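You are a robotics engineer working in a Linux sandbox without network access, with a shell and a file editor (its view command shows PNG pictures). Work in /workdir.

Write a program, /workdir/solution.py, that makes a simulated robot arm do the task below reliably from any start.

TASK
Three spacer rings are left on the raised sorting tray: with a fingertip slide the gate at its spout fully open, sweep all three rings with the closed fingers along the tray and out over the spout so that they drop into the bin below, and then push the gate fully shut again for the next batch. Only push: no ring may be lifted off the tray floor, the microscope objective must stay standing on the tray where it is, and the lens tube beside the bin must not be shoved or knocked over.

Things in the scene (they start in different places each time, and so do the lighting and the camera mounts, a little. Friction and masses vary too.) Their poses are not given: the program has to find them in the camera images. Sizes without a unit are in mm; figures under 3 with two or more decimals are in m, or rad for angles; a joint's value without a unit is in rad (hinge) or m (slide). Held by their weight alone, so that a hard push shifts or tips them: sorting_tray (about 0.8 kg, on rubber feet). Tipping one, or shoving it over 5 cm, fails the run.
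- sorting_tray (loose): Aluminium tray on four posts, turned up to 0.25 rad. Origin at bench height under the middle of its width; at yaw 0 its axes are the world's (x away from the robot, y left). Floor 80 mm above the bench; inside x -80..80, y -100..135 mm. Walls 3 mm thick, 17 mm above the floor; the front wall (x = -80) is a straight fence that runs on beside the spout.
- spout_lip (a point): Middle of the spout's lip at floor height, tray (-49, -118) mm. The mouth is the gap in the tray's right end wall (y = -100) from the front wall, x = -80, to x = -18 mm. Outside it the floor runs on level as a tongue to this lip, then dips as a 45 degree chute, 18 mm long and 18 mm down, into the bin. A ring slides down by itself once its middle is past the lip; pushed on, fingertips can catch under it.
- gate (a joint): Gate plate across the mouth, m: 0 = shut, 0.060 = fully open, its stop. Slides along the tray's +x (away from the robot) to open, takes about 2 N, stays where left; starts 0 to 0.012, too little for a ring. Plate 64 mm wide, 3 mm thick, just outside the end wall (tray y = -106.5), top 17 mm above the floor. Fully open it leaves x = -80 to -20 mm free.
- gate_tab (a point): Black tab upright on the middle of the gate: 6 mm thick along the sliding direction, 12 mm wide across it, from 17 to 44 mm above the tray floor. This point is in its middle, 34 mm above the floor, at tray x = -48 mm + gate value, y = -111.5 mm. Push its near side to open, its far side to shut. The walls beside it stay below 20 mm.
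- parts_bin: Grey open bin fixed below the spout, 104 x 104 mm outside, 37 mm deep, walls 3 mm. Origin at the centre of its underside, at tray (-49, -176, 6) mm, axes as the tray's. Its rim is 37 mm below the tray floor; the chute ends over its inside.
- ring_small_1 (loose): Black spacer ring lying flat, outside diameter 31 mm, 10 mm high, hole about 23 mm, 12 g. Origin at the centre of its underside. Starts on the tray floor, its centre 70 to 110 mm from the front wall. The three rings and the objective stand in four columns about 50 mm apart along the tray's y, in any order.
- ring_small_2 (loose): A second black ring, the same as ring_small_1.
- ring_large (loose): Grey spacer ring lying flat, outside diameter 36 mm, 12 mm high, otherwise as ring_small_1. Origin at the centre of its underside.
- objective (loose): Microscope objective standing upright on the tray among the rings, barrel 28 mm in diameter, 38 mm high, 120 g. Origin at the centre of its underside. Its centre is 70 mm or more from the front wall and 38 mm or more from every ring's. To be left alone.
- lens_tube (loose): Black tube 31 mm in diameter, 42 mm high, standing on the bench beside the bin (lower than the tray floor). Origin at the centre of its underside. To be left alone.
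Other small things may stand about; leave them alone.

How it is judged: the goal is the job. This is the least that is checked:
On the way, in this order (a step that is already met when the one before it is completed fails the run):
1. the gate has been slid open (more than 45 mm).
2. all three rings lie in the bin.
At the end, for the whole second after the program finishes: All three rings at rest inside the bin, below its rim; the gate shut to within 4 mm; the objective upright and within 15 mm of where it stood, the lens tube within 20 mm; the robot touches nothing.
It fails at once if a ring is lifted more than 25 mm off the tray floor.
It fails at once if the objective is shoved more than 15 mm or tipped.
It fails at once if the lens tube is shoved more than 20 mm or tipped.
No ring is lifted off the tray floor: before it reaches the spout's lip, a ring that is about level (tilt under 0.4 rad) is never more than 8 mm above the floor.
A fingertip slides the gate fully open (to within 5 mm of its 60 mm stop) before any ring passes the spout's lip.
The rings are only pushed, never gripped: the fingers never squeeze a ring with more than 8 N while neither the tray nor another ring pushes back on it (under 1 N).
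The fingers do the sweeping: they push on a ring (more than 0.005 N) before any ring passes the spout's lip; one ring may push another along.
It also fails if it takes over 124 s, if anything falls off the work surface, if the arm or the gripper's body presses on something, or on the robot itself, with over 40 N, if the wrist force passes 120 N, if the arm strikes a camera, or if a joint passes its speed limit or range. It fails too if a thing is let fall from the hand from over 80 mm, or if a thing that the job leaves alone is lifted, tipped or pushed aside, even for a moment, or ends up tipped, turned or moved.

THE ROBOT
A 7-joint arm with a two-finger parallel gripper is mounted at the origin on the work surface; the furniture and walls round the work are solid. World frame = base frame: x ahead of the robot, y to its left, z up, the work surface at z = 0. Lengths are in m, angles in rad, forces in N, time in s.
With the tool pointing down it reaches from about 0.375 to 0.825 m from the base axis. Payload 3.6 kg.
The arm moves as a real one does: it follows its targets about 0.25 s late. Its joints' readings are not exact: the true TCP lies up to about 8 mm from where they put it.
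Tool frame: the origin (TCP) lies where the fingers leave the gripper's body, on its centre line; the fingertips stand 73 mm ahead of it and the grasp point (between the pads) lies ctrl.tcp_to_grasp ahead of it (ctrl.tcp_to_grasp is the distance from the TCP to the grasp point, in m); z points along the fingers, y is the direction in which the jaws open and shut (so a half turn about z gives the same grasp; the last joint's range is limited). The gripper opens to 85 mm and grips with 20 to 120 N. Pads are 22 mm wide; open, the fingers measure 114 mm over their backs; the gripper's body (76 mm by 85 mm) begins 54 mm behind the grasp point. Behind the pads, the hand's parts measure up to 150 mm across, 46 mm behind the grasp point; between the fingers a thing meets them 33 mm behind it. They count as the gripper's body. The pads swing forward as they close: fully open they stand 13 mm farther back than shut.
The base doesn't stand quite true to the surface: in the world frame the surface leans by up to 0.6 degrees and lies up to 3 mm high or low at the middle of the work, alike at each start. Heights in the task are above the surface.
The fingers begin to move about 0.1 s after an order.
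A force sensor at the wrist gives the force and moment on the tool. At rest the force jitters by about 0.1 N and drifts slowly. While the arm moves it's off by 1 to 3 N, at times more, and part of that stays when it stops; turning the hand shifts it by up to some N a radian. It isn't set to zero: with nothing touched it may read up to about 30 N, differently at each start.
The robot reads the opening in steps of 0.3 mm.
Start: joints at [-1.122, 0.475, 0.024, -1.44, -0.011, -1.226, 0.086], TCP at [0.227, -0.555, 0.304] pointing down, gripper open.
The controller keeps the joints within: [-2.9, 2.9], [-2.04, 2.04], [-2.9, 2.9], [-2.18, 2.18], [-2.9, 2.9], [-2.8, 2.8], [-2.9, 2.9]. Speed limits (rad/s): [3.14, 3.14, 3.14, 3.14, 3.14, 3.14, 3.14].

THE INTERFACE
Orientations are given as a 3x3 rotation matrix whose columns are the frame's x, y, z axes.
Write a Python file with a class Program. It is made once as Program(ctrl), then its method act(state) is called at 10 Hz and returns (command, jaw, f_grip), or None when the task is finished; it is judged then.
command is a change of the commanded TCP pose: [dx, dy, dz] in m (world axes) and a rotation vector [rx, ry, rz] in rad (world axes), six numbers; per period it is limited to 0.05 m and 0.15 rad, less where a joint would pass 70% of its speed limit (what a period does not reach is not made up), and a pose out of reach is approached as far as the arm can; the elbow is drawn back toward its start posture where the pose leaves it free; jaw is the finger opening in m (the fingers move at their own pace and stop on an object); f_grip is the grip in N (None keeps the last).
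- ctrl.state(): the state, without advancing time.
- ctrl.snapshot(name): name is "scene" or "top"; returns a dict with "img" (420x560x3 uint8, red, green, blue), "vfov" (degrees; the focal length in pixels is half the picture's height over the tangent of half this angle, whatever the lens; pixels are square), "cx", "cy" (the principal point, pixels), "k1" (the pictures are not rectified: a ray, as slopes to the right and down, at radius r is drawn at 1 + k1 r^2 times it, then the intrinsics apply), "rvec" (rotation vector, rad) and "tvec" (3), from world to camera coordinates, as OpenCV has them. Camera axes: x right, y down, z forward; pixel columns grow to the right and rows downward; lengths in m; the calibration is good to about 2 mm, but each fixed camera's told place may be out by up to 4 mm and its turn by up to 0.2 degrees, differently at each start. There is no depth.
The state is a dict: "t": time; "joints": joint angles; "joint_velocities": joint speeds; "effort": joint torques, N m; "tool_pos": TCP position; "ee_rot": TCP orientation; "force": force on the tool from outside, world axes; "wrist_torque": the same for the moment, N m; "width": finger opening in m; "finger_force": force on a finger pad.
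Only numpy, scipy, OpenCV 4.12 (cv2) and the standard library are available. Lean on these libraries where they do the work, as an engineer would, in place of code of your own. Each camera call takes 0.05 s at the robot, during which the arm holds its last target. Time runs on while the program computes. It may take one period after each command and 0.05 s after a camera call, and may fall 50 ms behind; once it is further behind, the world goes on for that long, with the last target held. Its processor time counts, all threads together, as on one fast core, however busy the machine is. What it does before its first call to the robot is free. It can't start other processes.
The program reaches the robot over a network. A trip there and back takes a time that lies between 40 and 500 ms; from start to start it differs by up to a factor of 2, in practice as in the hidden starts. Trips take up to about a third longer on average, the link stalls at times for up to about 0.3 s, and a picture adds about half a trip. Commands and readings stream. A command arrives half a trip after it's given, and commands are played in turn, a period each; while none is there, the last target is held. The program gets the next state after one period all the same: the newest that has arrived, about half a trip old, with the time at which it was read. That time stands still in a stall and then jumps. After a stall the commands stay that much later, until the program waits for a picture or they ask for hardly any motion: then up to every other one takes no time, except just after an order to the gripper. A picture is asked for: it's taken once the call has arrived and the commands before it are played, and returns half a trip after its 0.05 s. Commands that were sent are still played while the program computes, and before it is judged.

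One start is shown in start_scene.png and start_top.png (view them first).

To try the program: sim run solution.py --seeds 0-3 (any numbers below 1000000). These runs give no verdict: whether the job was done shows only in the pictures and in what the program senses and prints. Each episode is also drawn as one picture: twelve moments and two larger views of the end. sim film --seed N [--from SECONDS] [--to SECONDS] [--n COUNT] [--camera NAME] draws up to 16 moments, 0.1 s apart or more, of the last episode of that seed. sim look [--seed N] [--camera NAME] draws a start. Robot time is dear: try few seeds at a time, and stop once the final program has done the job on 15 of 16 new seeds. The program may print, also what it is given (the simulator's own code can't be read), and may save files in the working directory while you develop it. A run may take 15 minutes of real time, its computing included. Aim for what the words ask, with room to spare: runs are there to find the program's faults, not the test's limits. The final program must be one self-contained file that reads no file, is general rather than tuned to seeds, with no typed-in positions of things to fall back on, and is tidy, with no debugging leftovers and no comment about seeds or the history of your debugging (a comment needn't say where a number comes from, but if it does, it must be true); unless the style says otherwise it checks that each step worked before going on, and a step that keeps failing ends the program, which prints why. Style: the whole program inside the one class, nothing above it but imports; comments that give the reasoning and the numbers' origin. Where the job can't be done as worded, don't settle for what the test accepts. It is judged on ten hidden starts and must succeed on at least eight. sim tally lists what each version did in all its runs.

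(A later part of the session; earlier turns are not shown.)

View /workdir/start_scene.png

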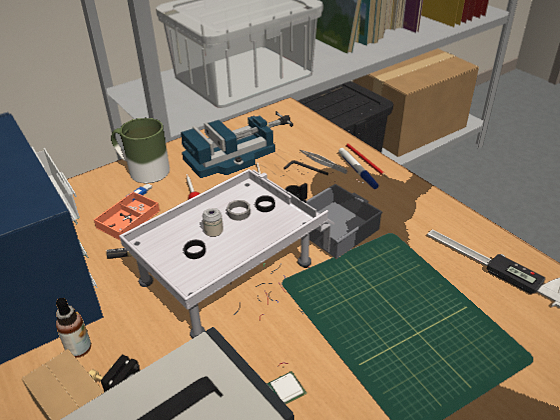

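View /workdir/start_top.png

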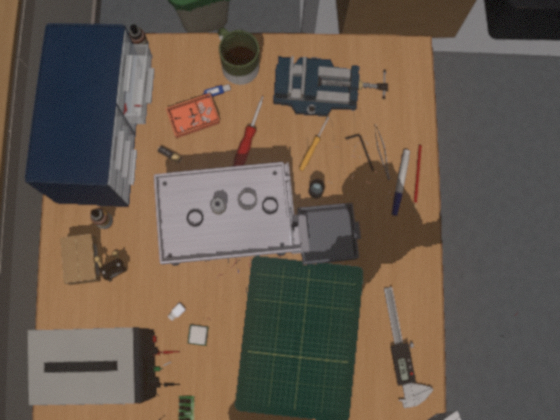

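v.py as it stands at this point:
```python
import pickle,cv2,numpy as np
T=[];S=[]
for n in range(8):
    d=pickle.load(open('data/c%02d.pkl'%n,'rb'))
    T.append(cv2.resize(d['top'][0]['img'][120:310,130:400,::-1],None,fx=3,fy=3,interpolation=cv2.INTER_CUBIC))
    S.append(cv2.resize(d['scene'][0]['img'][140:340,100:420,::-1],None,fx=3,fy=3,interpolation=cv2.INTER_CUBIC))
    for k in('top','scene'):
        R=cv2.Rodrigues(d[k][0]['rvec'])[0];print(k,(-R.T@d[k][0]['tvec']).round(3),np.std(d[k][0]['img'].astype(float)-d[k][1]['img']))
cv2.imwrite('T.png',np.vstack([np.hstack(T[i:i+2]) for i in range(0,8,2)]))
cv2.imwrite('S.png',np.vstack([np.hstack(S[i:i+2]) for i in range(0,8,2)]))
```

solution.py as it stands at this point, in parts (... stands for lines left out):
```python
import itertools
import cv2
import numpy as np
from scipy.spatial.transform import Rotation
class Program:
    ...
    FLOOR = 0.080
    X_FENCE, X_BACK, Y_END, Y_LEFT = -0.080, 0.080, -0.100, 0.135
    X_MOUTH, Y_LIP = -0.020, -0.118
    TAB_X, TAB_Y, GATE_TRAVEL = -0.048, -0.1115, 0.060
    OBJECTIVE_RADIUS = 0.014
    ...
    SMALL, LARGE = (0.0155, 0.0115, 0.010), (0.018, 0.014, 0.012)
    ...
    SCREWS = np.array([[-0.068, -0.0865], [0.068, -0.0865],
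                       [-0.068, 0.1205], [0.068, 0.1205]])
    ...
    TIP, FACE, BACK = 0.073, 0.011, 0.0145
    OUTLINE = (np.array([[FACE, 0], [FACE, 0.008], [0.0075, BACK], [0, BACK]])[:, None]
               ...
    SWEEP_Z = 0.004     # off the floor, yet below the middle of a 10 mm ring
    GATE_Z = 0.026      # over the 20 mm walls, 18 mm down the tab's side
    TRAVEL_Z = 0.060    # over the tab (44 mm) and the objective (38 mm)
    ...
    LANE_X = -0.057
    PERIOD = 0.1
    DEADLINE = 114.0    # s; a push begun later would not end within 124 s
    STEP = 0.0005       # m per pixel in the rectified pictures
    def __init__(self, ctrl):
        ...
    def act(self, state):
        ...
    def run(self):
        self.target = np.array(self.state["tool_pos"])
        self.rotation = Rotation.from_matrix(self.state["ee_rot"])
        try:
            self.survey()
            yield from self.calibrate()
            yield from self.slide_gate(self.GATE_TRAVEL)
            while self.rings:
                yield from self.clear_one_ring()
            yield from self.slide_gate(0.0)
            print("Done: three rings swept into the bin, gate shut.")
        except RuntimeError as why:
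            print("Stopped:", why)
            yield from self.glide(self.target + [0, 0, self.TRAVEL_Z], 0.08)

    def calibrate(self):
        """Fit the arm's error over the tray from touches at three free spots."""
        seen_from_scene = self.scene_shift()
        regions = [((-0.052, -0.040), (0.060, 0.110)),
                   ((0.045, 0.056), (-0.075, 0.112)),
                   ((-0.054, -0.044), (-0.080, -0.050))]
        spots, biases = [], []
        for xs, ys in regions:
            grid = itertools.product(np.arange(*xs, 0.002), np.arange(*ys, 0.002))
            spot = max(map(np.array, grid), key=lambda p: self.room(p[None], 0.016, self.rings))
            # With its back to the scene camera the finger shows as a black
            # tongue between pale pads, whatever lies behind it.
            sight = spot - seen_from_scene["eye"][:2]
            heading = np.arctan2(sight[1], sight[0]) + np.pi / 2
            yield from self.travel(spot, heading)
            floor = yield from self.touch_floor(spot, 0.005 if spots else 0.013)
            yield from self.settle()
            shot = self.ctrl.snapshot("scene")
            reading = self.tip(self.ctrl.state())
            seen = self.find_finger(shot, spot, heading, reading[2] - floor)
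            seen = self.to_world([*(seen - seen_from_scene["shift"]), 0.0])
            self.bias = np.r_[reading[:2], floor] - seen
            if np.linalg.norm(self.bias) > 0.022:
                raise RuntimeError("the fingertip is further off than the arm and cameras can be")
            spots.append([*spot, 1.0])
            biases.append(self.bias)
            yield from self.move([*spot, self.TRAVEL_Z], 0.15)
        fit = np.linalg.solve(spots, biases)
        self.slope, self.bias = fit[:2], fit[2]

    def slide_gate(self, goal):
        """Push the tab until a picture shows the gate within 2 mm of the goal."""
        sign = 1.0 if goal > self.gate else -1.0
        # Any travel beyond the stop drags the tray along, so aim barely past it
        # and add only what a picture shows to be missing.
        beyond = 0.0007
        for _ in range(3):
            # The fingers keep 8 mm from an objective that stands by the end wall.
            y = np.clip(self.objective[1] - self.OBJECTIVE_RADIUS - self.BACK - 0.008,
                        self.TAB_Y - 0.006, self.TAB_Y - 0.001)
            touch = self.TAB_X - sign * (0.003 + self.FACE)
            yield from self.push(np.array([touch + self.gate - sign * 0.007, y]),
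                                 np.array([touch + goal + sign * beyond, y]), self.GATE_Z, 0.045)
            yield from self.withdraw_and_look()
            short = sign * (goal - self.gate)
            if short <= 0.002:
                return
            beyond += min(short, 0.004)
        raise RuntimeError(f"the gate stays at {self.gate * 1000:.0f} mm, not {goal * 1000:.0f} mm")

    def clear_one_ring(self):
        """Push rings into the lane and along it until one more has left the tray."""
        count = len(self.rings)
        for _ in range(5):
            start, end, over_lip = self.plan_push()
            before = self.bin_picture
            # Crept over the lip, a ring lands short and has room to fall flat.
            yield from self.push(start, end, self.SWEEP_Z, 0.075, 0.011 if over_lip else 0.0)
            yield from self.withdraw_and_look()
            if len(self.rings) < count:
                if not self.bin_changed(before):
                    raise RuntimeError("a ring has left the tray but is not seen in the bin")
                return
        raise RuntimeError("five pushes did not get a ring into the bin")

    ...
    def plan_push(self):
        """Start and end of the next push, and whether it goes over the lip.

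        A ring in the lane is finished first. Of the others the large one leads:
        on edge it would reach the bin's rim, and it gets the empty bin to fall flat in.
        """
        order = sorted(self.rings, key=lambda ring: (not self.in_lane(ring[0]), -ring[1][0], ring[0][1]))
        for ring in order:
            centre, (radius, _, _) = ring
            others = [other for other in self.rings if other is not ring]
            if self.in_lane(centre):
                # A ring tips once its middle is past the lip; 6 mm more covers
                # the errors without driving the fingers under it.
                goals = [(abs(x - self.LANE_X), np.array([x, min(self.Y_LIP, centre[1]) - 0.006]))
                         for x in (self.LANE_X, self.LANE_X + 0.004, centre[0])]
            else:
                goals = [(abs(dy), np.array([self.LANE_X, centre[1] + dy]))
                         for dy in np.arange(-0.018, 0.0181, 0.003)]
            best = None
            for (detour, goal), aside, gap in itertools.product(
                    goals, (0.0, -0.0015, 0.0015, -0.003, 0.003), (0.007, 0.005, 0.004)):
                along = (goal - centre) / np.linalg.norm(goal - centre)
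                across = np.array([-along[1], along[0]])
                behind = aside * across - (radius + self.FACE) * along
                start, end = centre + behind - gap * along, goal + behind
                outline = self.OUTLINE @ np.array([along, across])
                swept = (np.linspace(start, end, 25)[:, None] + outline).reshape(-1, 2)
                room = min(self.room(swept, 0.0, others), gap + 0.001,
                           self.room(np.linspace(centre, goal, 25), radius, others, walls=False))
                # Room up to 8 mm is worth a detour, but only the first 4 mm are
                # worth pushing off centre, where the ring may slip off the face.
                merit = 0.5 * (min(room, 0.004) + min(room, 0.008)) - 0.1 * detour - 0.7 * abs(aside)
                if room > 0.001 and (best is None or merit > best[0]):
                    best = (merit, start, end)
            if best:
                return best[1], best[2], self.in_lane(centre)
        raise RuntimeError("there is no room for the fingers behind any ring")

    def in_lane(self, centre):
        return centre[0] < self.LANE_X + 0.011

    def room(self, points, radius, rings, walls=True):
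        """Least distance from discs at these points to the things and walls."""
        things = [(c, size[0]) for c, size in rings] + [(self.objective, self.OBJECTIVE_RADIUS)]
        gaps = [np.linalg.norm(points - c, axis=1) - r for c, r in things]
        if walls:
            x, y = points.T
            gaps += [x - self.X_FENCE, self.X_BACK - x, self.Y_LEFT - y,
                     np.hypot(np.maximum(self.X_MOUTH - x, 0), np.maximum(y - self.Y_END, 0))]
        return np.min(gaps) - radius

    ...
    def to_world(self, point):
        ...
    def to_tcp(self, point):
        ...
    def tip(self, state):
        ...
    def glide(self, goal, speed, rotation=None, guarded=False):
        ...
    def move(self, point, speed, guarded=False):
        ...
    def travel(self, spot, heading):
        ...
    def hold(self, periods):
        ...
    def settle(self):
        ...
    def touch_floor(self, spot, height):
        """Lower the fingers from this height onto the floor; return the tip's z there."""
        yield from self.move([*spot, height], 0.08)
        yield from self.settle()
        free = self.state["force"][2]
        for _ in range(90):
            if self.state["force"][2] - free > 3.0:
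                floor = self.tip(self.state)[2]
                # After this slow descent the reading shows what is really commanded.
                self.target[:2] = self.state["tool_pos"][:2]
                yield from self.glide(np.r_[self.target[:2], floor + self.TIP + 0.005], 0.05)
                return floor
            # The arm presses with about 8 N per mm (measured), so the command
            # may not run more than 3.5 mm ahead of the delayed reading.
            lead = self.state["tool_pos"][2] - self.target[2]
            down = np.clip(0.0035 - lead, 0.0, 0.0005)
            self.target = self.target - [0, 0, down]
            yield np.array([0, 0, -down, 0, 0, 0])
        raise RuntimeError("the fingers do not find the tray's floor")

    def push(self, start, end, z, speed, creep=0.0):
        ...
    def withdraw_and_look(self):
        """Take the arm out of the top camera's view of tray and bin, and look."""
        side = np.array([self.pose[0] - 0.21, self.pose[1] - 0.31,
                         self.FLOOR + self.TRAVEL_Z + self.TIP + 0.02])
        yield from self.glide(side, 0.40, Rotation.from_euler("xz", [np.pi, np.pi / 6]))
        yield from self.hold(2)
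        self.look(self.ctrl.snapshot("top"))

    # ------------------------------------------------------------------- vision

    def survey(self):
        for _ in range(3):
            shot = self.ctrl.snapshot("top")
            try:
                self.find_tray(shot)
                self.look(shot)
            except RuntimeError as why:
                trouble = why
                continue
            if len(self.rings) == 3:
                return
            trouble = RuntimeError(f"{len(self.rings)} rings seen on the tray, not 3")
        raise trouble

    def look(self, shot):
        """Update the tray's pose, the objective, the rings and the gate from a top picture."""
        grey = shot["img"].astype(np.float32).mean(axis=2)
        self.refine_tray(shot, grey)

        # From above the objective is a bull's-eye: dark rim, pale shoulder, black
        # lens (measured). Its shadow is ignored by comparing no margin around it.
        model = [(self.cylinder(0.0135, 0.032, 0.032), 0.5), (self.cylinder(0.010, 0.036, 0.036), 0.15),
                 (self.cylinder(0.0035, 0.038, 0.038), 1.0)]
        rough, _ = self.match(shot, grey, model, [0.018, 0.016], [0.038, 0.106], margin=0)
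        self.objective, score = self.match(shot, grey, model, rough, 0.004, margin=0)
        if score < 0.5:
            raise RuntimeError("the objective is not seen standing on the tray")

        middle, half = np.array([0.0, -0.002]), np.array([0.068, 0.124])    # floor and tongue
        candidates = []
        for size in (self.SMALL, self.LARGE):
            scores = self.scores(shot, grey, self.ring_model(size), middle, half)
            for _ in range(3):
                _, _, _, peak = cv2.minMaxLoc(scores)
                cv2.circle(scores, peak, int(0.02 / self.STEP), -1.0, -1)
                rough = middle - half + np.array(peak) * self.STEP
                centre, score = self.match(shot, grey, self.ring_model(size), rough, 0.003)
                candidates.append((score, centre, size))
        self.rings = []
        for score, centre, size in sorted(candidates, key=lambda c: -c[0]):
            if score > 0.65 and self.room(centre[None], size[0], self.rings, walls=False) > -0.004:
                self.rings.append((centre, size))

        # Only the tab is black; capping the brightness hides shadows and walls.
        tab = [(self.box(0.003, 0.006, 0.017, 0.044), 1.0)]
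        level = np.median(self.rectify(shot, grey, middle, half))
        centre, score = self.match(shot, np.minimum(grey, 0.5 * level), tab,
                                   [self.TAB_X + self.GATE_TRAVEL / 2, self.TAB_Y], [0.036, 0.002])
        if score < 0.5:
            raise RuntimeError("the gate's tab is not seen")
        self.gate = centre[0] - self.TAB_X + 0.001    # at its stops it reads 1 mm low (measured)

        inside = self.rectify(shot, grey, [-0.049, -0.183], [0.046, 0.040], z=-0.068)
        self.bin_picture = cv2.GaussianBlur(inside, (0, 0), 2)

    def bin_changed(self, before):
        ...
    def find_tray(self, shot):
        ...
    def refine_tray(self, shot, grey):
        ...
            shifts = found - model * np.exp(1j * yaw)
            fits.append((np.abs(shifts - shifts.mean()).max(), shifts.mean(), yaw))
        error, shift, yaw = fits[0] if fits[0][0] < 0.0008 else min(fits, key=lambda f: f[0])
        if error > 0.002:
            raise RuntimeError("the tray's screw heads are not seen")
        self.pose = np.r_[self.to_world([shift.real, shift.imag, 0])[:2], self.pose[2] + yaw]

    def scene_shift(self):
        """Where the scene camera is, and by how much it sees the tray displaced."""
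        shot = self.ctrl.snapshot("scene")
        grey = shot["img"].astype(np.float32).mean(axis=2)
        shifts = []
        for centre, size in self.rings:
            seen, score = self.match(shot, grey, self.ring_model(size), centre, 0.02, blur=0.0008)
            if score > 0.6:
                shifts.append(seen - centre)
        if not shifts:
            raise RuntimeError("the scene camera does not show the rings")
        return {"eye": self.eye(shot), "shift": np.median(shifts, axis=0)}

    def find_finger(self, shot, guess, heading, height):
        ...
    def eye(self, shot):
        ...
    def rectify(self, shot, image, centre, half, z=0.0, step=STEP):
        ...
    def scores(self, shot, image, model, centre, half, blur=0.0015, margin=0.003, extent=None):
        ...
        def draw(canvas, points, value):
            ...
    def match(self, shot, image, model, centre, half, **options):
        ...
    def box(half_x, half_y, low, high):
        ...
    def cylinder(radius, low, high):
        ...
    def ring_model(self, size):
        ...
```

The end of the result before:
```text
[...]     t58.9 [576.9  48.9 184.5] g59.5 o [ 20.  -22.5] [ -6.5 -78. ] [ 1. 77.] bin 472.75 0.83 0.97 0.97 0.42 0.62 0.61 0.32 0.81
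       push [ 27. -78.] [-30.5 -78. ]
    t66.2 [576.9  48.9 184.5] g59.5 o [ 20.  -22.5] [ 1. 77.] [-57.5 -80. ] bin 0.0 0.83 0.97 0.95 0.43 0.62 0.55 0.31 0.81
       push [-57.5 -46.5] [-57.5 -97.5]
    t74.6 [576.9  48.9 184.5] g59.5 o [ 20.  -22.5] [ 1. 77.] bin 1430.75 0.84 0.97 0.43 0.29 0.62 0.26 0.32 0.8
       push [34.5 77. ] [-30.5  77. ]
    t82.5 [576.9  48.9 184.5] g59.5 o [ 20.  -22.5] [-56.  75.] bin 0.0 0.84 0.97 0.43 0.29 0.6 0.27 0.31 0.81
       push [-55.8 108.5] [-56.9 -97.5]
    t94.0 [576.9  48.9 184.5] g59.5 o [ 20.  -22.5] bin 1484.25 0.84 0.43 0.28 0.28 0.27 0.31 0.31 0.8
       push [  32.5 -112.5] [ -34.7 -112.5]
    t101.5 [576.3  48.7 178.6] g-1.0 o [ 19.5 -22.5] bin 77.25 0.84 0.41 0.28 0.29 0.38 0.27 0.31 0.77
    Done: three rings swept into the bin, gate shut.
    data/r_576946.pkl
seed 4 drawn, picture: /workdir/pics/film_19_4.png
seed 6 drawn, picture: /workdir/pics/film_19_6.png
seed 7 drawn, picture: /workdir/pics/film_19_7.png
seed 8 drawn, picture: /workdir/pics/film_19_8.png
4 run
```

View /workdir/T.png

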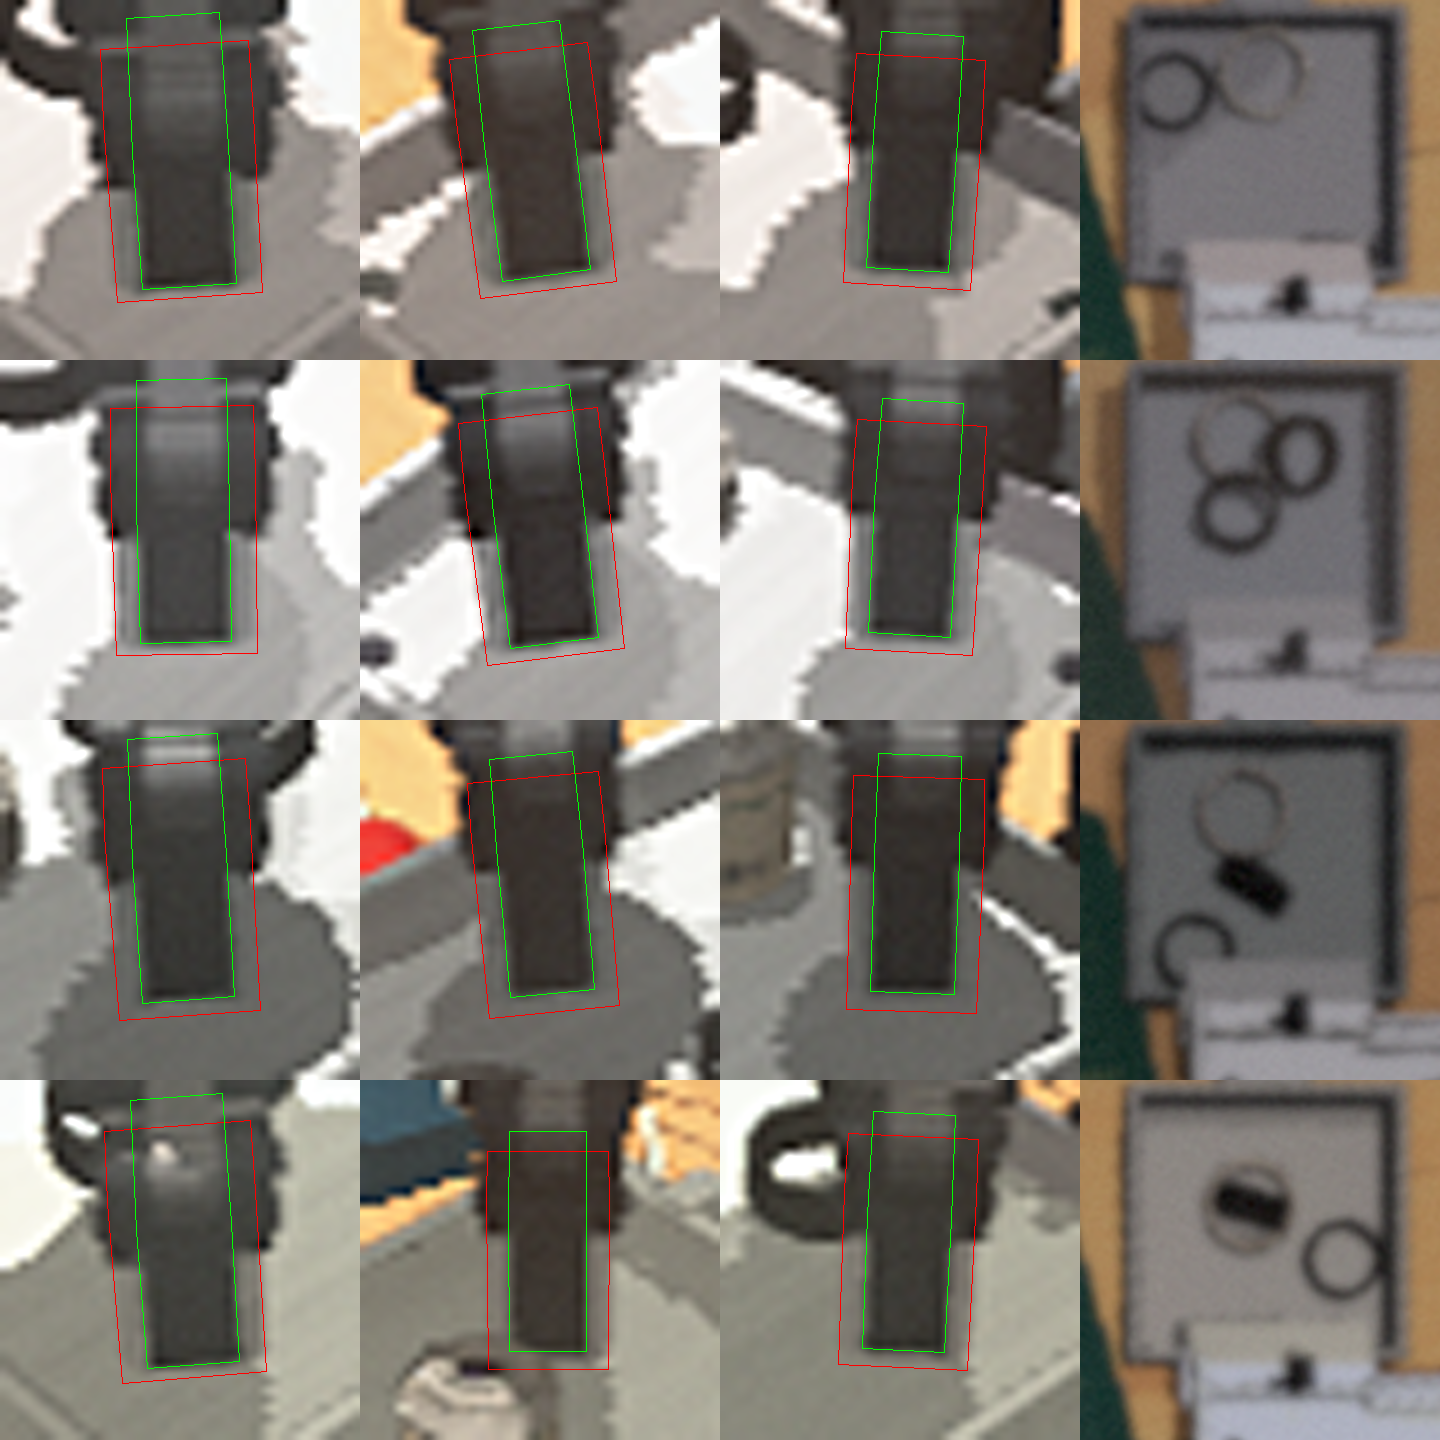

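```bash
cd /workdir; python3 - <<'E'
s=open('solution.py').read()
def rep(a,b):
    global s
    assert s.count(a)==1,a
    s=s.replace(a,b)
rep("        seen_from_scene = self.scene_shift()\n","        eye, shift = self.scene_shift()\n        # Beside the fence at both ends, and behind the things' columns.\n")
rep("""            spot = max(map(np.array, grid), key=lambda p: self.room(p[None], 0.016, self.rings))
""","""            spot = max(map(np.array, grid), key=lambda p: self.room_to_show_finger(p, eye))
""")
rep('spot - seen_from_scene["eye"][:2]','spot - eye[:2]')
rep("""            yield from self.settle()
            shot = self.ctrl.snapshot("scene")
            reading = self.tip(self.ctrl.state())
            seen = self.find_finger(shot, spot, heading, reading[2] - floor)
            seen = self.to_world([*(seen - seen_from_scene["shift"]), 0.0])
            self.bias = np.r_[reading[:2], floor] - seen
            if np.linalg.norm(self.bias) > 0.022:
""","""            yield from self.settle()
            seen = self.with_picture("scene", lambda shot: self.find_finger(
                shot, spot + shift, heading, self.tip(self.ctrl.state())[2] - floor))
            reading = self.tip(self.ctrl.state())
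            self.bias = np.r_[reading[:2], floor] - self.to_world([*(seen - shift), 0.0])
            if np.linalg.norm(self.bias) > 0.022:    # arm 8, camera 10, bench 3 mm
""")
rep("        eye, shift = self.scene_shift()","        eye, shift = self.with_picture(\"scene\", self.scene_shift)")
rep('''    def scene_shift(self):
''','''    def scene_shift(self, shot):
''')
rep('''        shot = self.ctrl.snapshot("scene")
''','')
rep('return {"eye": self.eye(shot), "shift": np.median(shifts, axis=0)}','return self.eye(shot), np.median(shifts, axis=0)')
rep('''    def room(self, points''','''    def room_to_show_finger(self, spot, eye):
        """Room for the fingers at a spot, and for the scene camera's view of their tip."""
        # The line of sight clears the objective's top about 30 mm from the tip.
        sight = spot + 0.03 * (eye[:2] - spot) / np.linalg.norm(eye[:2] - spot)
        return min(self.room(spot[None], 0.016, self.rings),
                   self.room(sight[None], 0.012, [], walls=False))

    def room(self, points''')
a=s.index("    def survey(self):");b=s.index("    def look(self")
s=s[:a]+'''    def with_picture(self, camera, use):
        """Apply use to a new picture, trying up to three if it cannot make one out."""
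        for _ in range(2):
            try:
                return use(self.ctrl.snapshot(camera))
            except RuntimeError:
                pass
        return use(self.ctrl.snapshot(camera))

    def survey(self, shot):
        self.find_tray(shot)
        self.look(shot)
        if len(self.rings) != 3:
            raise RuntimeError(f"{len(self.rings)} rings seen on the tray, not 3")

'''+s[b:]
rep("            self.survey()\n","            self.with_picture(\"top\", self.survey)\n            stood = self.to_world([*self.objective, 0])\n")
rep('''            print("Done: three rings swept into the bin, gate shut.")
''','''            moved = np.linalg.norm(self.to_world([*self.objective, 0]) - stood)
            print(f"Done: tray cleared, gate shut; the objective is {moved * 1000:.1f} mm from where it stood.")
''')
rep('''            if short <= 0.002:
''','''            print(f"Gate pushed to {self.gate * 1000:.1f} mm.")
            if short <= 0.002:
''')
rep('        self.look(self.ctrl.snapshot("top"))','        self.with_picture("top", self.look)')
rep('''                if not self.bin_changed(before):
                    raise RuntimeError("a ring has left the tray but is not seen in the bin")
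''','''                # The chute overhangs the bin, so a ring may well land out of sight.
                print("Ring swept into the bin." if self.bin_changed(before)
                      else "Ring swept over the lip, but not seen in the bin.")
''')
rep("# Crept over the lip, a ring lands short and has room to fall flat.","# Creeping over the lip throws the ring least far toward the bin's far wall.")
rep("0.011 if over_lip","0.012 if over_lip");rep("6 mm more covers","7 mm more covers");rep("centre[1]) - 0.006","centre[1]) - 0.007")
rep("beyond = 0.0007","beyond = 0.0005")
rep('''        """Take the arm out of the top camera's view of tray and bin, and look."""
''','''        """Take the arm out of the top camera's view of tray and bin, and look."""
        # Toward the side it started on, the hand turned between the two push headings.
''')
open('solution.py','w').write(s)
E
cat > t3.py <<'E'
import pickle,numpy as np,glob
from solution import Program
np.set_printoptions(precision=2,suppress=True)
for n in range(0,8,2):
    d=pickle.load(open('data/c%02d.pkl'%n,'rb'));p=Program(None);sh=d['top'][0];p.survey(sh);g=sh['img'].astype('f4').mean(2)
    c=[c for c,s in p.rings if s is p.LARGE][0]
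    print([round(p.match(sh,g,p.ring_model((.018,r,.012)),c,.002)[1],3) for r in(.012,.013,.014,.015,.016)])
# planner over random layouts
rng=np.random.default_rng(0);bad=0;asides=[]
for k in range(150):
    while 1:
        P=np.c_[rng.uniform(-.01,.03,4),np.array([-.076,-.026,.026,.076])+rng.uniform(-.006,.006,4)][rng.permutation(4)]
        if np.linalg.norm(P[1:]-P[0],axis=1).min()>.038:break
    p.objective=P[0];p.rings=[(P[1],p.LARGE),(P[2],p.SMALL),(P[3],p.SMALL)]
    try:
        while p.rings:
            a,b,l=p.plan_push();u=(b-a)/np.linalg.norm(b-a)
            i=int(np.argmin([np.linalg.norm(c-a-u*.034) for c,_ in p.rings]));c,sz=p.rings.pop(i)
            asides.append(abs((c-a)@[-u[1],u[0]]))
            if not l:p.rings.append((c+u*((b-c)@u+sz[0]+.011),sz))
    except RuntimeError as e: bad+=1;print(P*1e3)
print('unplannable',bad,np.unique(np.round(np.array(asides)*1e3,1),return_counts=True))
E
python3 t3.py; sim run solution.py --seeds 100-103
cat > ends.py <<'E'
import cv2,sys,glob,numpy as np,os
O=[]
for n in sys.argv[1:]:
    im=cv2.imread(max(glob.glob('pics/film_*_%s.png'%n),key=os.path.getmtime))
    o=np.hstack([cv2.resize(im[810:980,160:430],None,fx=2.4,fy=2.4,interpolation=cv2.INTER_CUBIC),cv2.resize(im[830:1000,770:1070],None,fx=2.4,fy=2.4,interpolation=cv2.INTER_CUBIC)])
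    cv2.putText(o,n,(5,25),0,1,(255,255,255),2);O.append(o)
cv2.imwrite('T.png',np.vstack(O))
E
python3 ends.py 100 101 102 103
```

View /workdir/T.png

```text
[0.825, 0.905, 0.962, 0.971, 0.927]
[0.791, 0.878, 0.937, 0.957, 0.92]
[0.843, 0.917, 0.965, 0.967, 0.914]
[0.841, 0.921, 0.974, 0.982, 0.933]
unplannable 0 (array([0.]), array([900]))
seed 100: ran (96.85 s, 0.77 s of it while the program computed)
  peaks (forces smoothed over 0.04 s; joint_speed as a share of its limit): {'wrist_N': 24.71, 'joint_speed': 0.36}
  printed:
    Gate pushed to 59.5 mm.
    Ring swept into the bin.
    Ring swept into the bin.
    Ring swept into the bin.
    Gate pushed to -2.0 mm.
    Done: tray cleared, gate shut; the objective is 0.1 mm from where it stood.
seed 101: ran (94.86 s, 0.75 s of it while the program computed)
  peaks (forces smoothed over 0.04 s; joint_speed as a share of its limit): {'wrist_N': 22.94, 'joint_speed': 0.42}
  printed:
    Gate pushed to 60.5 mm.
    Ring swept into the bin.
    Ring swept into the bin.
    Ring swept into the bin.
    Gate pushed to -1.0 mm.
    Done: tray cleared, gate shut; the objective is 0.1 mm from where it stood.
seed 102: ran (101.27 s, 0.74 s of it while the program computed)
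  peaks (forces smoothed over 0.04 s; joint_speed as a share of its limit): {'wrist_N': 23.07, 'joint_speed': 0.36}
  printed:
    Gate pushed to 60.0 mm.
    Ring swept into the bin.
    Ring swept into the bin.
    Ring swept into the bin.
    Gate pushed to -1.0 mm.
    Done: tray cleared, gate shut; the objective is 0.9 mm from where it stood.
seed 103: ran (96.17 s, 0.77 s of it while the program computed)
  peaks (forces smoothed over 0.04 s; joint_speed as a share of its limit): {'wrist_N': 22.42, 'joint_speed': 0.36}
  printed:
    Gate pushed to 59.5 mm.
    Ring swept into the bin.
    Ring swept into the bin.
    Ring swept into the bin.
    Gate pushed to -1.0 mm.
    Done: tray cleared, gate shut; the objective is 1.4 mm from where it stood.
seed 100 drawn, picture: /workdir/pics/film_23_100.png
seed 101 drawn, picture: /workdir/pics/film_23_101.png
seed 102 drawn, picture: /workdir/pics/film_23_102.png
seed 103 drawn, picture: /workdir/pics/film_23_103.png
4 run
```

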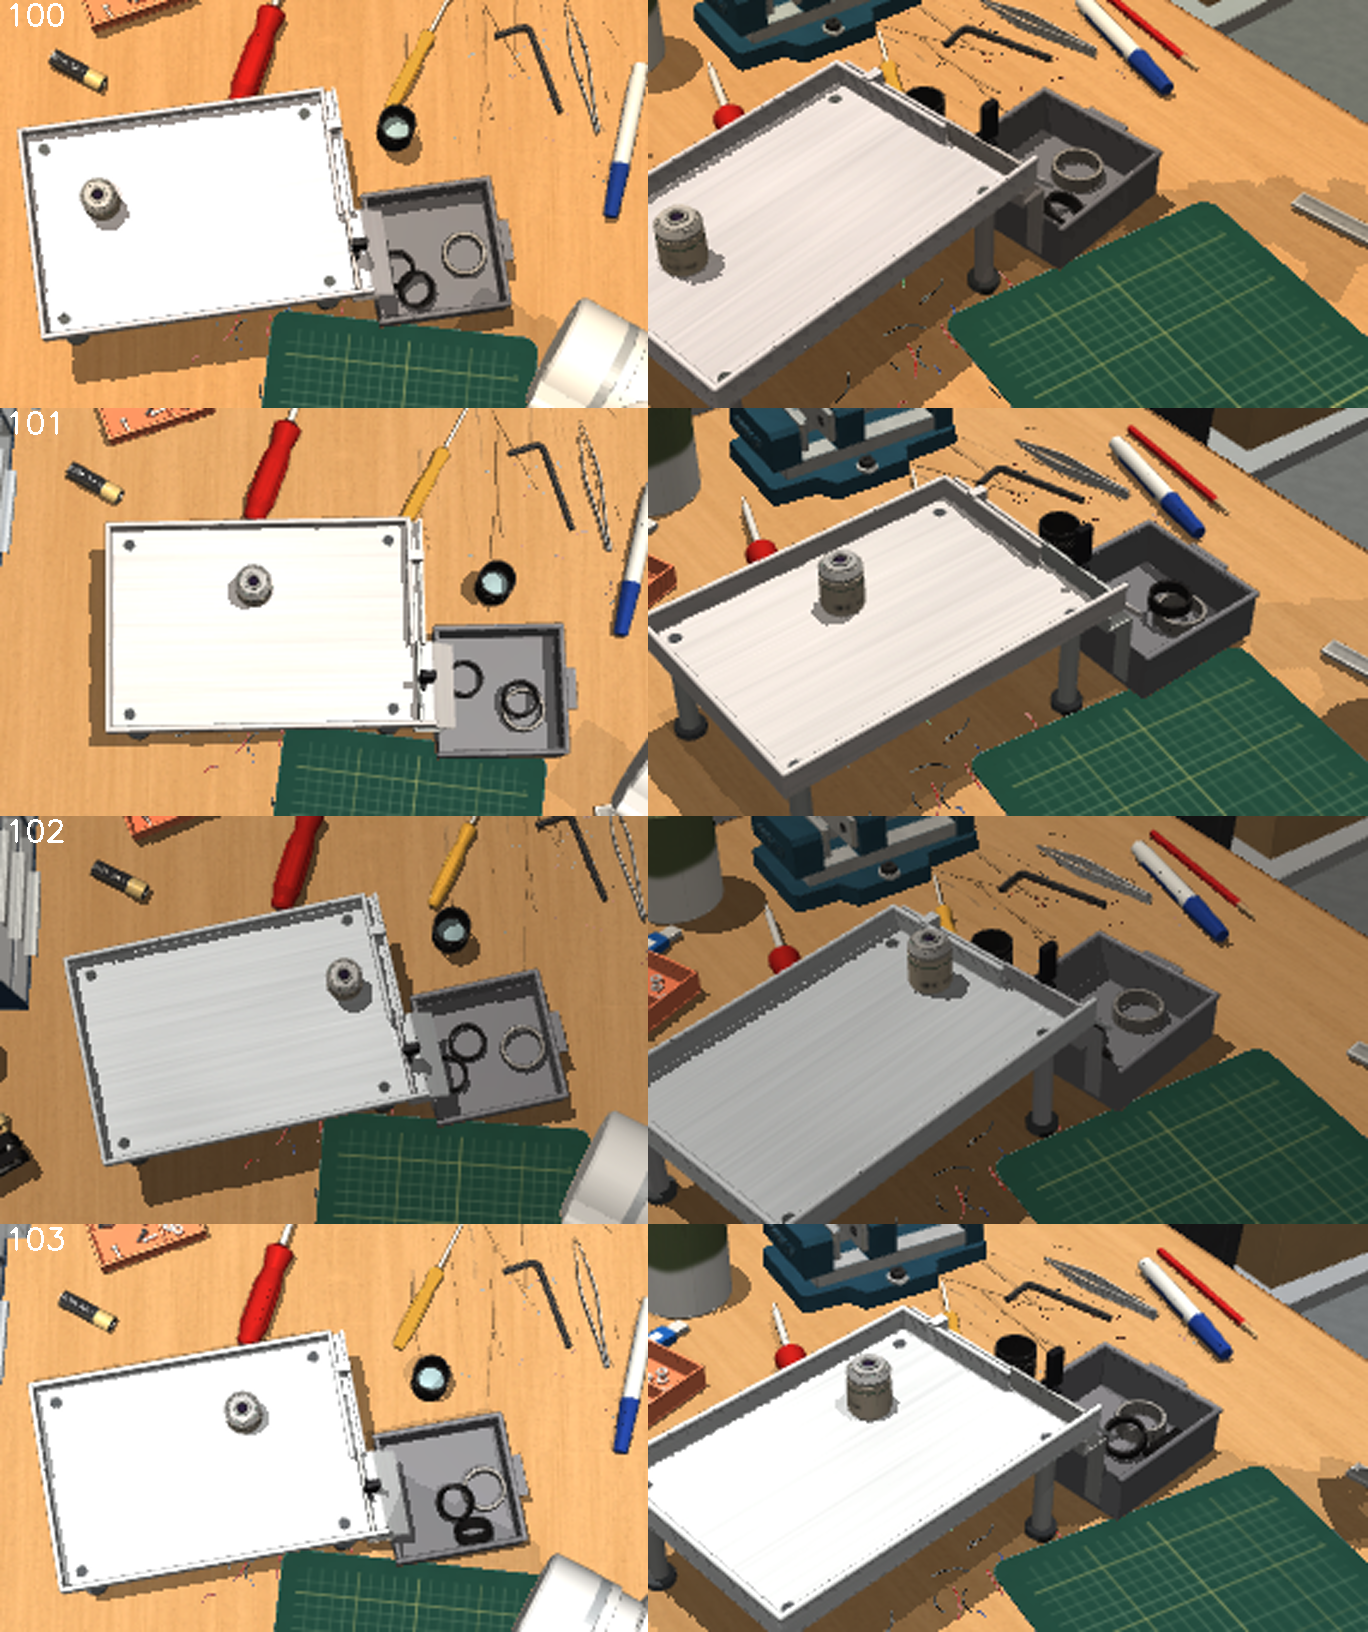

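```bash
cd /workdir; sed -n 1,300p solution.py
```

```text
import itertools

import cv2
import numpy as np
from scipy.spatial.transform import Rotation


class Program:
    """Open the gate, sweep the rings out one by one, shut the gate.

    The top camera places the tray and all that is on it. The cameras' and the
    arm's errors add up to more than a push tolerates, so the fingertip is first
    tied to the tray: in height by touching the floor, sideways by the scene
    camera (touching a wall would move the tray, which slides at 3 to 5 N).
    After every push the hand withdraws and a new picture decides the next one.

    Positions are in the tray's frame, in m, with z counted from its floor.
    Sizes are from the task's description unless marked as measured.
    """

    FLOOR = 0.080
    X_FENCE, X_BACK, Y_END, Y_LEFT = -0.080, 0.080, -0.100, 0.135
    X_MOUTH, Y_LIP = -0.020, -0.118
    TAB_X, TAB_Y, GATE_TRAVEL = -0.048, -0.1115, 0.060
    OBJECTIVE_RADIUS = 0.014
    # Outer radius, hole radius, height. The large ring's hole is measured.
    SMALL, LARGE = (0.0155, 0.0115, 0.010), (0.018, 0.014, 0.012)
    # The four dark screw heads in the floor, measured in the top pictures.
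    SCREWS = np.array([[-0.068, -0.0865], [0.068, -0.0865],
                       [-0.068, 0.1205], [0.068, 0.1205]])

    # Closed fingers, measured in the scene pictures: the pads make a block of
    # 22 x 16 mm; the black backs make one of 15 x 29 mm that ends short of the
    # tip. All pushing is done with the pads' flat 16 mm side (tool x).
    TIP, FACE, BACK = 0.073, 0.011, 0.0145
    OUTLINE = (np.array([[FACE, 0], [FACE, 0.008], [0.0075, BACK], [0, BACK]])[:, None]
               * [[1, 1], [1, -1], [-1, 1], [-1, -1]]).reshape(-1, 2)

    SWEEP_Z = 0.004     # off the floor, yet below the middle of a 10 mm ring
    GATE_Z = 0.026      # over the 20 mm walls, 18 mm down the tab's side
    TRAVEL_Z = 0.060    # over the tab (44 mm) and the objective (38 mm)
    # A ring in this lane passes the objective (edge at x >= -24 mm) and the
    # mouth, and the fence stops it from sliding off the pushing face.
    LANE_X = -0.057
    PERIOD = 0.1
    DEADLINE = 114.0    # s; a push begun later would not end within 124 s
    STEP = 0.0005       # m per pixel in the rectified pictures

    def __init__(self, ctrl):
        self.ctrl = ctrl
        self.state = None
        self.target = None          # commanded TCP position, as the joints read it
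        self.rotation = None        # commanded TCP orientation
        self.pose = None            # tray x, y, yaw as the top camera has them
        self.bias = np.zeros(3)     # joints' reading less the top camera's world
        self.slope = np.zeros((2, 3))   # change of that bias with tray x and y
        self.rings = []             # (centre, size) of the rings on the tray
        self.objective = None
        self.gate = None
        self.bin_picture = None
        self.steps = self.run()

    def act(self, state):
        self.state = state
        command = next(self.steps, None)
        return None if command is None else (command, 0.0, 20.0)

    # ------------------------------------------------------------------ the job

    def run(self):
        self.target = np.array(self.state["tool_pos"])
        self.rotation = Rotation.from_matrix(self.state["ee_rot"])
        try:
            self.with_picture("top", self.survey)
            stood = self.to_world([*self.objective, 0])
            yield from self.calibrate()
            yield from self.slide_gate(self.GATE_TRAVEL)
            while self.rings:
                yield from self.clear_one_ring()
            yield from self.slide_gate(0.0)
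            moved = np.linalg.norm(self.to_world([*self.objective, 0]) - stood)
            print(f"Done: tray cleared, gate shut; the objective is {moved * 1000:.1f} mm from where it stood.")
        except RuntimeError as why:
            print("Stopped:", why)
            yield from self.glide(self.target + [0, 0, self.TRAVEL_Z], 0.08)

    def calibrate(self):
        """Fit the arm's error over the tray from touches at three free spots."""
        eye, shift = self.with_picture("scene", self.scene_shift)
        # Beside the fence at both ends, and behind the things' columns.
        regions = [((-0.052, -0.040), (0.060, 0.110)),
                   ((0.045, 0.056), (-0.075, 0.112)),
                   ((-0.054, -0.044), (-0.080, -0.050))]
        spots, biases = [], []
        for xs, ys in regions:
            grid = itertools.product(np.arange(*xs, 0.002), np.arange(*ys, 0.002))
            spot = max(map(np.array, grid), key=lambda p: self.room_to_show_finger(p, eye))
            # With its back to the scene camera the finger shows as a black
            # tongue between pale pads, whatever lies behind it.
            sight = spot - eye[:2]
            heading = np.arctan2(sight[1], sight[0]) + np.pi / 2
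            yield from self.travel(spot, heading)
            floor = yield from self.touch_floor(spot, 0.005 if spots else 0.013)
            yield from self.settle()
            seen = self.with_picture("scene", lambda shot: self.find_finger(
                shot, spot + shift, heading, self.tip(self.ctrl.state())[2] - floor))
            reading = self.tip(self.ctrl.state())
            self.bias = np.r_[reading[:2], floor] - self.to_world([*(seen - shift), 0.0])
            if np.linalg.norm(self.bias) > 0.022:    # arm 8, camera 10, bench 3 mm
                raise RuntimeError("the fingertip is further off than the arm and cameras can be")
            spots.append([*spot, 1.0])
            biases.append(self.bias)
            yield from self.move([*spot, self.TRAVEL_Z], 0.15)
        fit = np.linalg.solve(spots, biases)
        self.slope, self.bias = fit[:2], fit[2]

    def slide_gate(self, goal):
        """Push the tab until a picture shows the gate within 2 mm of the goal."""
        sign = 1.0 if goal > self.gate else -1.0
        # Any travel beyond the stop drags the tray along, so aim barely past it
        # and add only what a picture shows to be missing.
        beyond = 0.0005
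        for _ in range(3):
            # The fingers keep 8 mm from an objective that stands by the end wall.
            y = np.clip(self.objective[1] - self.OBJECTIVE_RADIUS - self.BACK - 0.008,
                        self.TAB_Y - 0.006, self.TAB_Y - 0.001)
            touch = self.TAB_X - sign * (0.003 + self.FACE)
            yield from self.push(np.array([touch + self.gate - sign * 0.007, y]),
                                 np.array([touch + goal + sign * beyond, y]), self.GATE_Z, 0.045)
            yield from self.withdraw_and_look()
            short = sign * (goal - self.gate)
            print(f"Gate pushed to {self.gate * 1000:.1f} mm.")
            if short <= 0.002:
                return
            beyond += min(short, 0.004)
        raise RuntimeError(f"the gate stays at {self.gate * 1000:.0f} mm, not {goal * 1000:.0f} mm")

    def clear_one_ring(self):
        """Push rings into the lane and along it until one more has left the tray."""
        count = len(self.rings)
        for _ in range(5):
            start, end, over_lip = self.plan_push()
            before = self.bin_picture
            # Creeping over the lip throws the ring least far toward the bin's far wall.
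            yield from self.push(start, end, self.SWEEP_Z, 0.075, 0.012 if over_lip else 0.0)
            yield from self.withdraw_and_look()
            if len(self.rings) < count:
                # The chute overhangs the bin, so a ring may well land out of sight.
                print("Ring swept into the bin." if self.bin_changed(before)
                      else "Ring swept over the lip, but not seen in the bin.")
                return
        raise RuntimeError("five pushes did not get a ring into the bin")

    # ----------------------------------------------------------------- planning

    def plan_push(self):
        """Start and end of the next push, and whether it goes over the lip.

        A ring in the lane is finished first. Of the others the large one leads:
        on edge it would reach the bin's rim, and it gets the empty bin to fall flat in.
        """
        order = sorted(self.rings, key=lambda ring: (not self.in_lane(ring[0]), -ring[1][0], ring[0][1]))
        for ring in order:
            centre, (radius, _, _) = ring
            others = [other for other in self.rings if other is not ring]
            if self.in_lane(centre):
                # A ring tips once its middle is past the lip; 7 mm more covers
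                # the errors without driving the fingers under it.
                goals = [(abs(x - self.LANE_X), np.array([x, min(self.Y_LIP, centre[1]) - 0.007]))
                         for x in (self.LANE_X, self.LANE_X + 0.004, centre[0])]
            else:
                goals = [(abs(dy), np.array([self.LANE_X, centre[1] + dy]))
                         for dy in np.arange(-0.018, 0.0181, 0.003)]
            best = None
            for (detour, goal), aside, gap in itertools.product(
                    goals, (0.0, -0.0015, 0.0015, -0.003, 0.003), (0.007, 0.005, 0.004)):
                along = (goal - centre) / np.linalg.norm(goal - centre)
                across = np.array([-along[1], along[0]])
                behind = aside * across - (radius + self.FACE) * along
                start, end = centre + behind - gap * along, goal + behind
                outline = self.OUTLINE @ np.array([along, across])
                swept = (np.linspace(start, end, 25)[:, None] + outline).reshape(-1, 2)
                room = min(self.room(swept, 0.0, others), gap + 0.001,
                           self.room(np.linspace(centre, goal, 25), radius, others, walls=False))
                # Room up to 8 mm is worth a detour, but only the first 4 mm are
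                # worth pushing off centre, where the ring may slip off the face.
                merit = 0.5 * (min(room, 0.004) + min(room, 0.008)) - 0.1 * detour - 0.7 * abs(aside)
                if room > 0.001 and (best is None or merit > best[0]):
                    best = (merit, start, end)
            if best:
                return best[1], best[2], self.in_lane(centre)
        raise RuntimeError("there is no room for the fingers behind any ring")

    def in_lane(self, centre):
        return centre[0] < self.LANE_X + 0.011

    def room_to_show_finger(self, spot, eye):
        """Room for the fingers at a spot, and for the scene camera's view of their tip."""
        # The line of sight clears the objective's top about 30 mm from the tip.
        sight = spot + 0.03 * (eye[:2] - spot) / np.linalg.norm(eye[:2] - spot)
        return min(self.room(spot[None], 0.016, self.rings),
                   self.room(sight[None], 0.012, [], walls=False))

    def room(self, points, radius, rings, walls=True):
        """Least distance from discs at these points to the things and walls."""
        things = [(c, size[0]) for c, size in rings] + [(self.objective, self.OBJECTIVE_RADIUS)]
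        gaps = [np.linalg.norm(points - c, axis=1) - r for c, r in things]
        if walls:
            x, y = points.T
            gaps += [x - self.X_FENCE, self.X_BACK - x, self.Y_LEFT - y,
                     np.hypot(np.maximum(self.X_MOUTH - x, 0), np.maximum(y - self.Y_END, 0))]
        return np.min(gaps) - radius

    # ------------------------------------------------------------------- motion

    def to_world(self, point):
        turn = Rotation.from_euler("z", self.pose[2])
        return turn.apply(point) + [self.pose[0], self.pose[1], self.FLOOR]

    def to_tcp(self, point):
        """The TCP reading that puts the fingertip at a point of the tray."""
        return self.to_world(point) + self.bias + np.dot(point[:2], self.slope) + [0, 0, self.TIP]

    def tip(self, state):
        return state["tool_pos"] + self.TIP * state["ee_rot"][:, 2]

    def glide(self, goal, speed, rotation=None, guarded=False):
        """Straight move, eased at both ends. A guarded one stops if it lands on something."""
        rotation = self.rotation if rotation is None else rotation
        shift = goal - self.target
        turn = (rotation * self.rotation.inv()).as_rotvec()
        self.rotation = rotation
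        # The eased profile peaks at 1.5 times its mean speed; 1.2 rad/s keeps
        # the wrist within the controller's limit, so no command is cut short.
        seconds = max(1.5 * np.linalg.norm(shift) / speed, 1.5 * np.linalg.norm(turn) / 1.2, 0.3)
        u = np.linspace(0, 1, int(np.ceil(seconds / self.PERIOD)) + 1)
        free = self.state["force"][2]
        for share in np.diff(3 * u ** 2 - 2 * u ** 3):
            if guarded and self.state["force"][2] - free > 8.0:    # motion alone gives 3 N
                return False
            self.target = self.target + share * shift
            yield np.r_[share * shift, share * turn]
        return True

    def move(self, point, speed, guarded=False):
        return (yield from self.glide(self.to_tcp(point), speed, guarded=guarded))

    def travel(self, spot, heading):
        """Go above a spot, with the pushing faces square to a heading in the tray."""
        # Either face will do: take the turn nearer the last joint's middle.
        heading = (heading + np.pi / 4) % np.pi - np.pi / 4
        rotation = Rotation.from_euler("xz", [np.pi, self.pose[2] + heading])
        yield from self.glide(self.to_tcp([*spot, self.TRAVEL_Z]), 0.40, rotation)

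    def hold(self, periods):
        for _ in range(periods):
            yield np.zeros(6)

    def settle(self):
        """Wait until the arm is seen to have arrived and all but stopped."""
        for _ in range(20):
            earlier = self.state
            yield from self.hold(2)
            place, elapsed = self.state["tool_pos"], self.state["t"] - earlier["t"]
            # In a stall no time elapses, and the test for 4 mm/s cannot pass.
            if (np.linalg.norm(place - self.target) < 0.004
                    and np.linalg.norm(place - earlier["tool_pos"]) < 0.004 * elapsed):
                return
        raise RuntimeError("the arm does not reach its target")

    def touch_floor(self, spot, height):
        """Lower the fingers from this height onto the floor; return the tip's z there."""
        yield from self.move([*spot, height], 0.08)
        yield from self.settle()
        free = self.state["force"][2]
        for _ in range(90):
            if self.state["force"][2] - free > 3.0:
                floor = self.tip(self.state)[2]
                # After this slow descent the reading shows what is really commanded.
                self.target[:2] = self.state["tool_pos"][:2]
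                yield from self.glide(np.r_[self.target[:2], floor + self.TIP + 0.005], 0.05)
                return floor
            # The arm presses with about 8 N per mm (measured), so the command
            # may not run more than 3.5 mm ahead of the delayed reading.
            lead = self.state["tool_pos"][2] - self.target[2]
            down = np.clip(0.0035 - lead, 0.0, 0.0005)
            self.target = self.target - [0, 0, down]
            yield np.array([0, 0, -down, 0, 0, 0])
        raise RuntimeError("the fingers do not find the tray's floor")

    def push(self, start, end, z, speed, creep=0.0):
        """Come down at start, push to end (slowly over the last stretch, creep), let go and rise."""
        if self.state["t"] > self.DEADLINE:
            raise RuntimeError("out of time")
        along = (end - start) / np.linalg.norm(end - start)
        yield from self.travel(start, np.arctan2(along[1], along[0]))
        yield from self.hold(2)
        # The slow stretch, even of no length, lets the lagging arm catch up;
        # backing off keeps the pads from dragging anything upward.
        for place, pace in ((start, 0.07), (end - creep * along, speed), (end, 0.014),
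```

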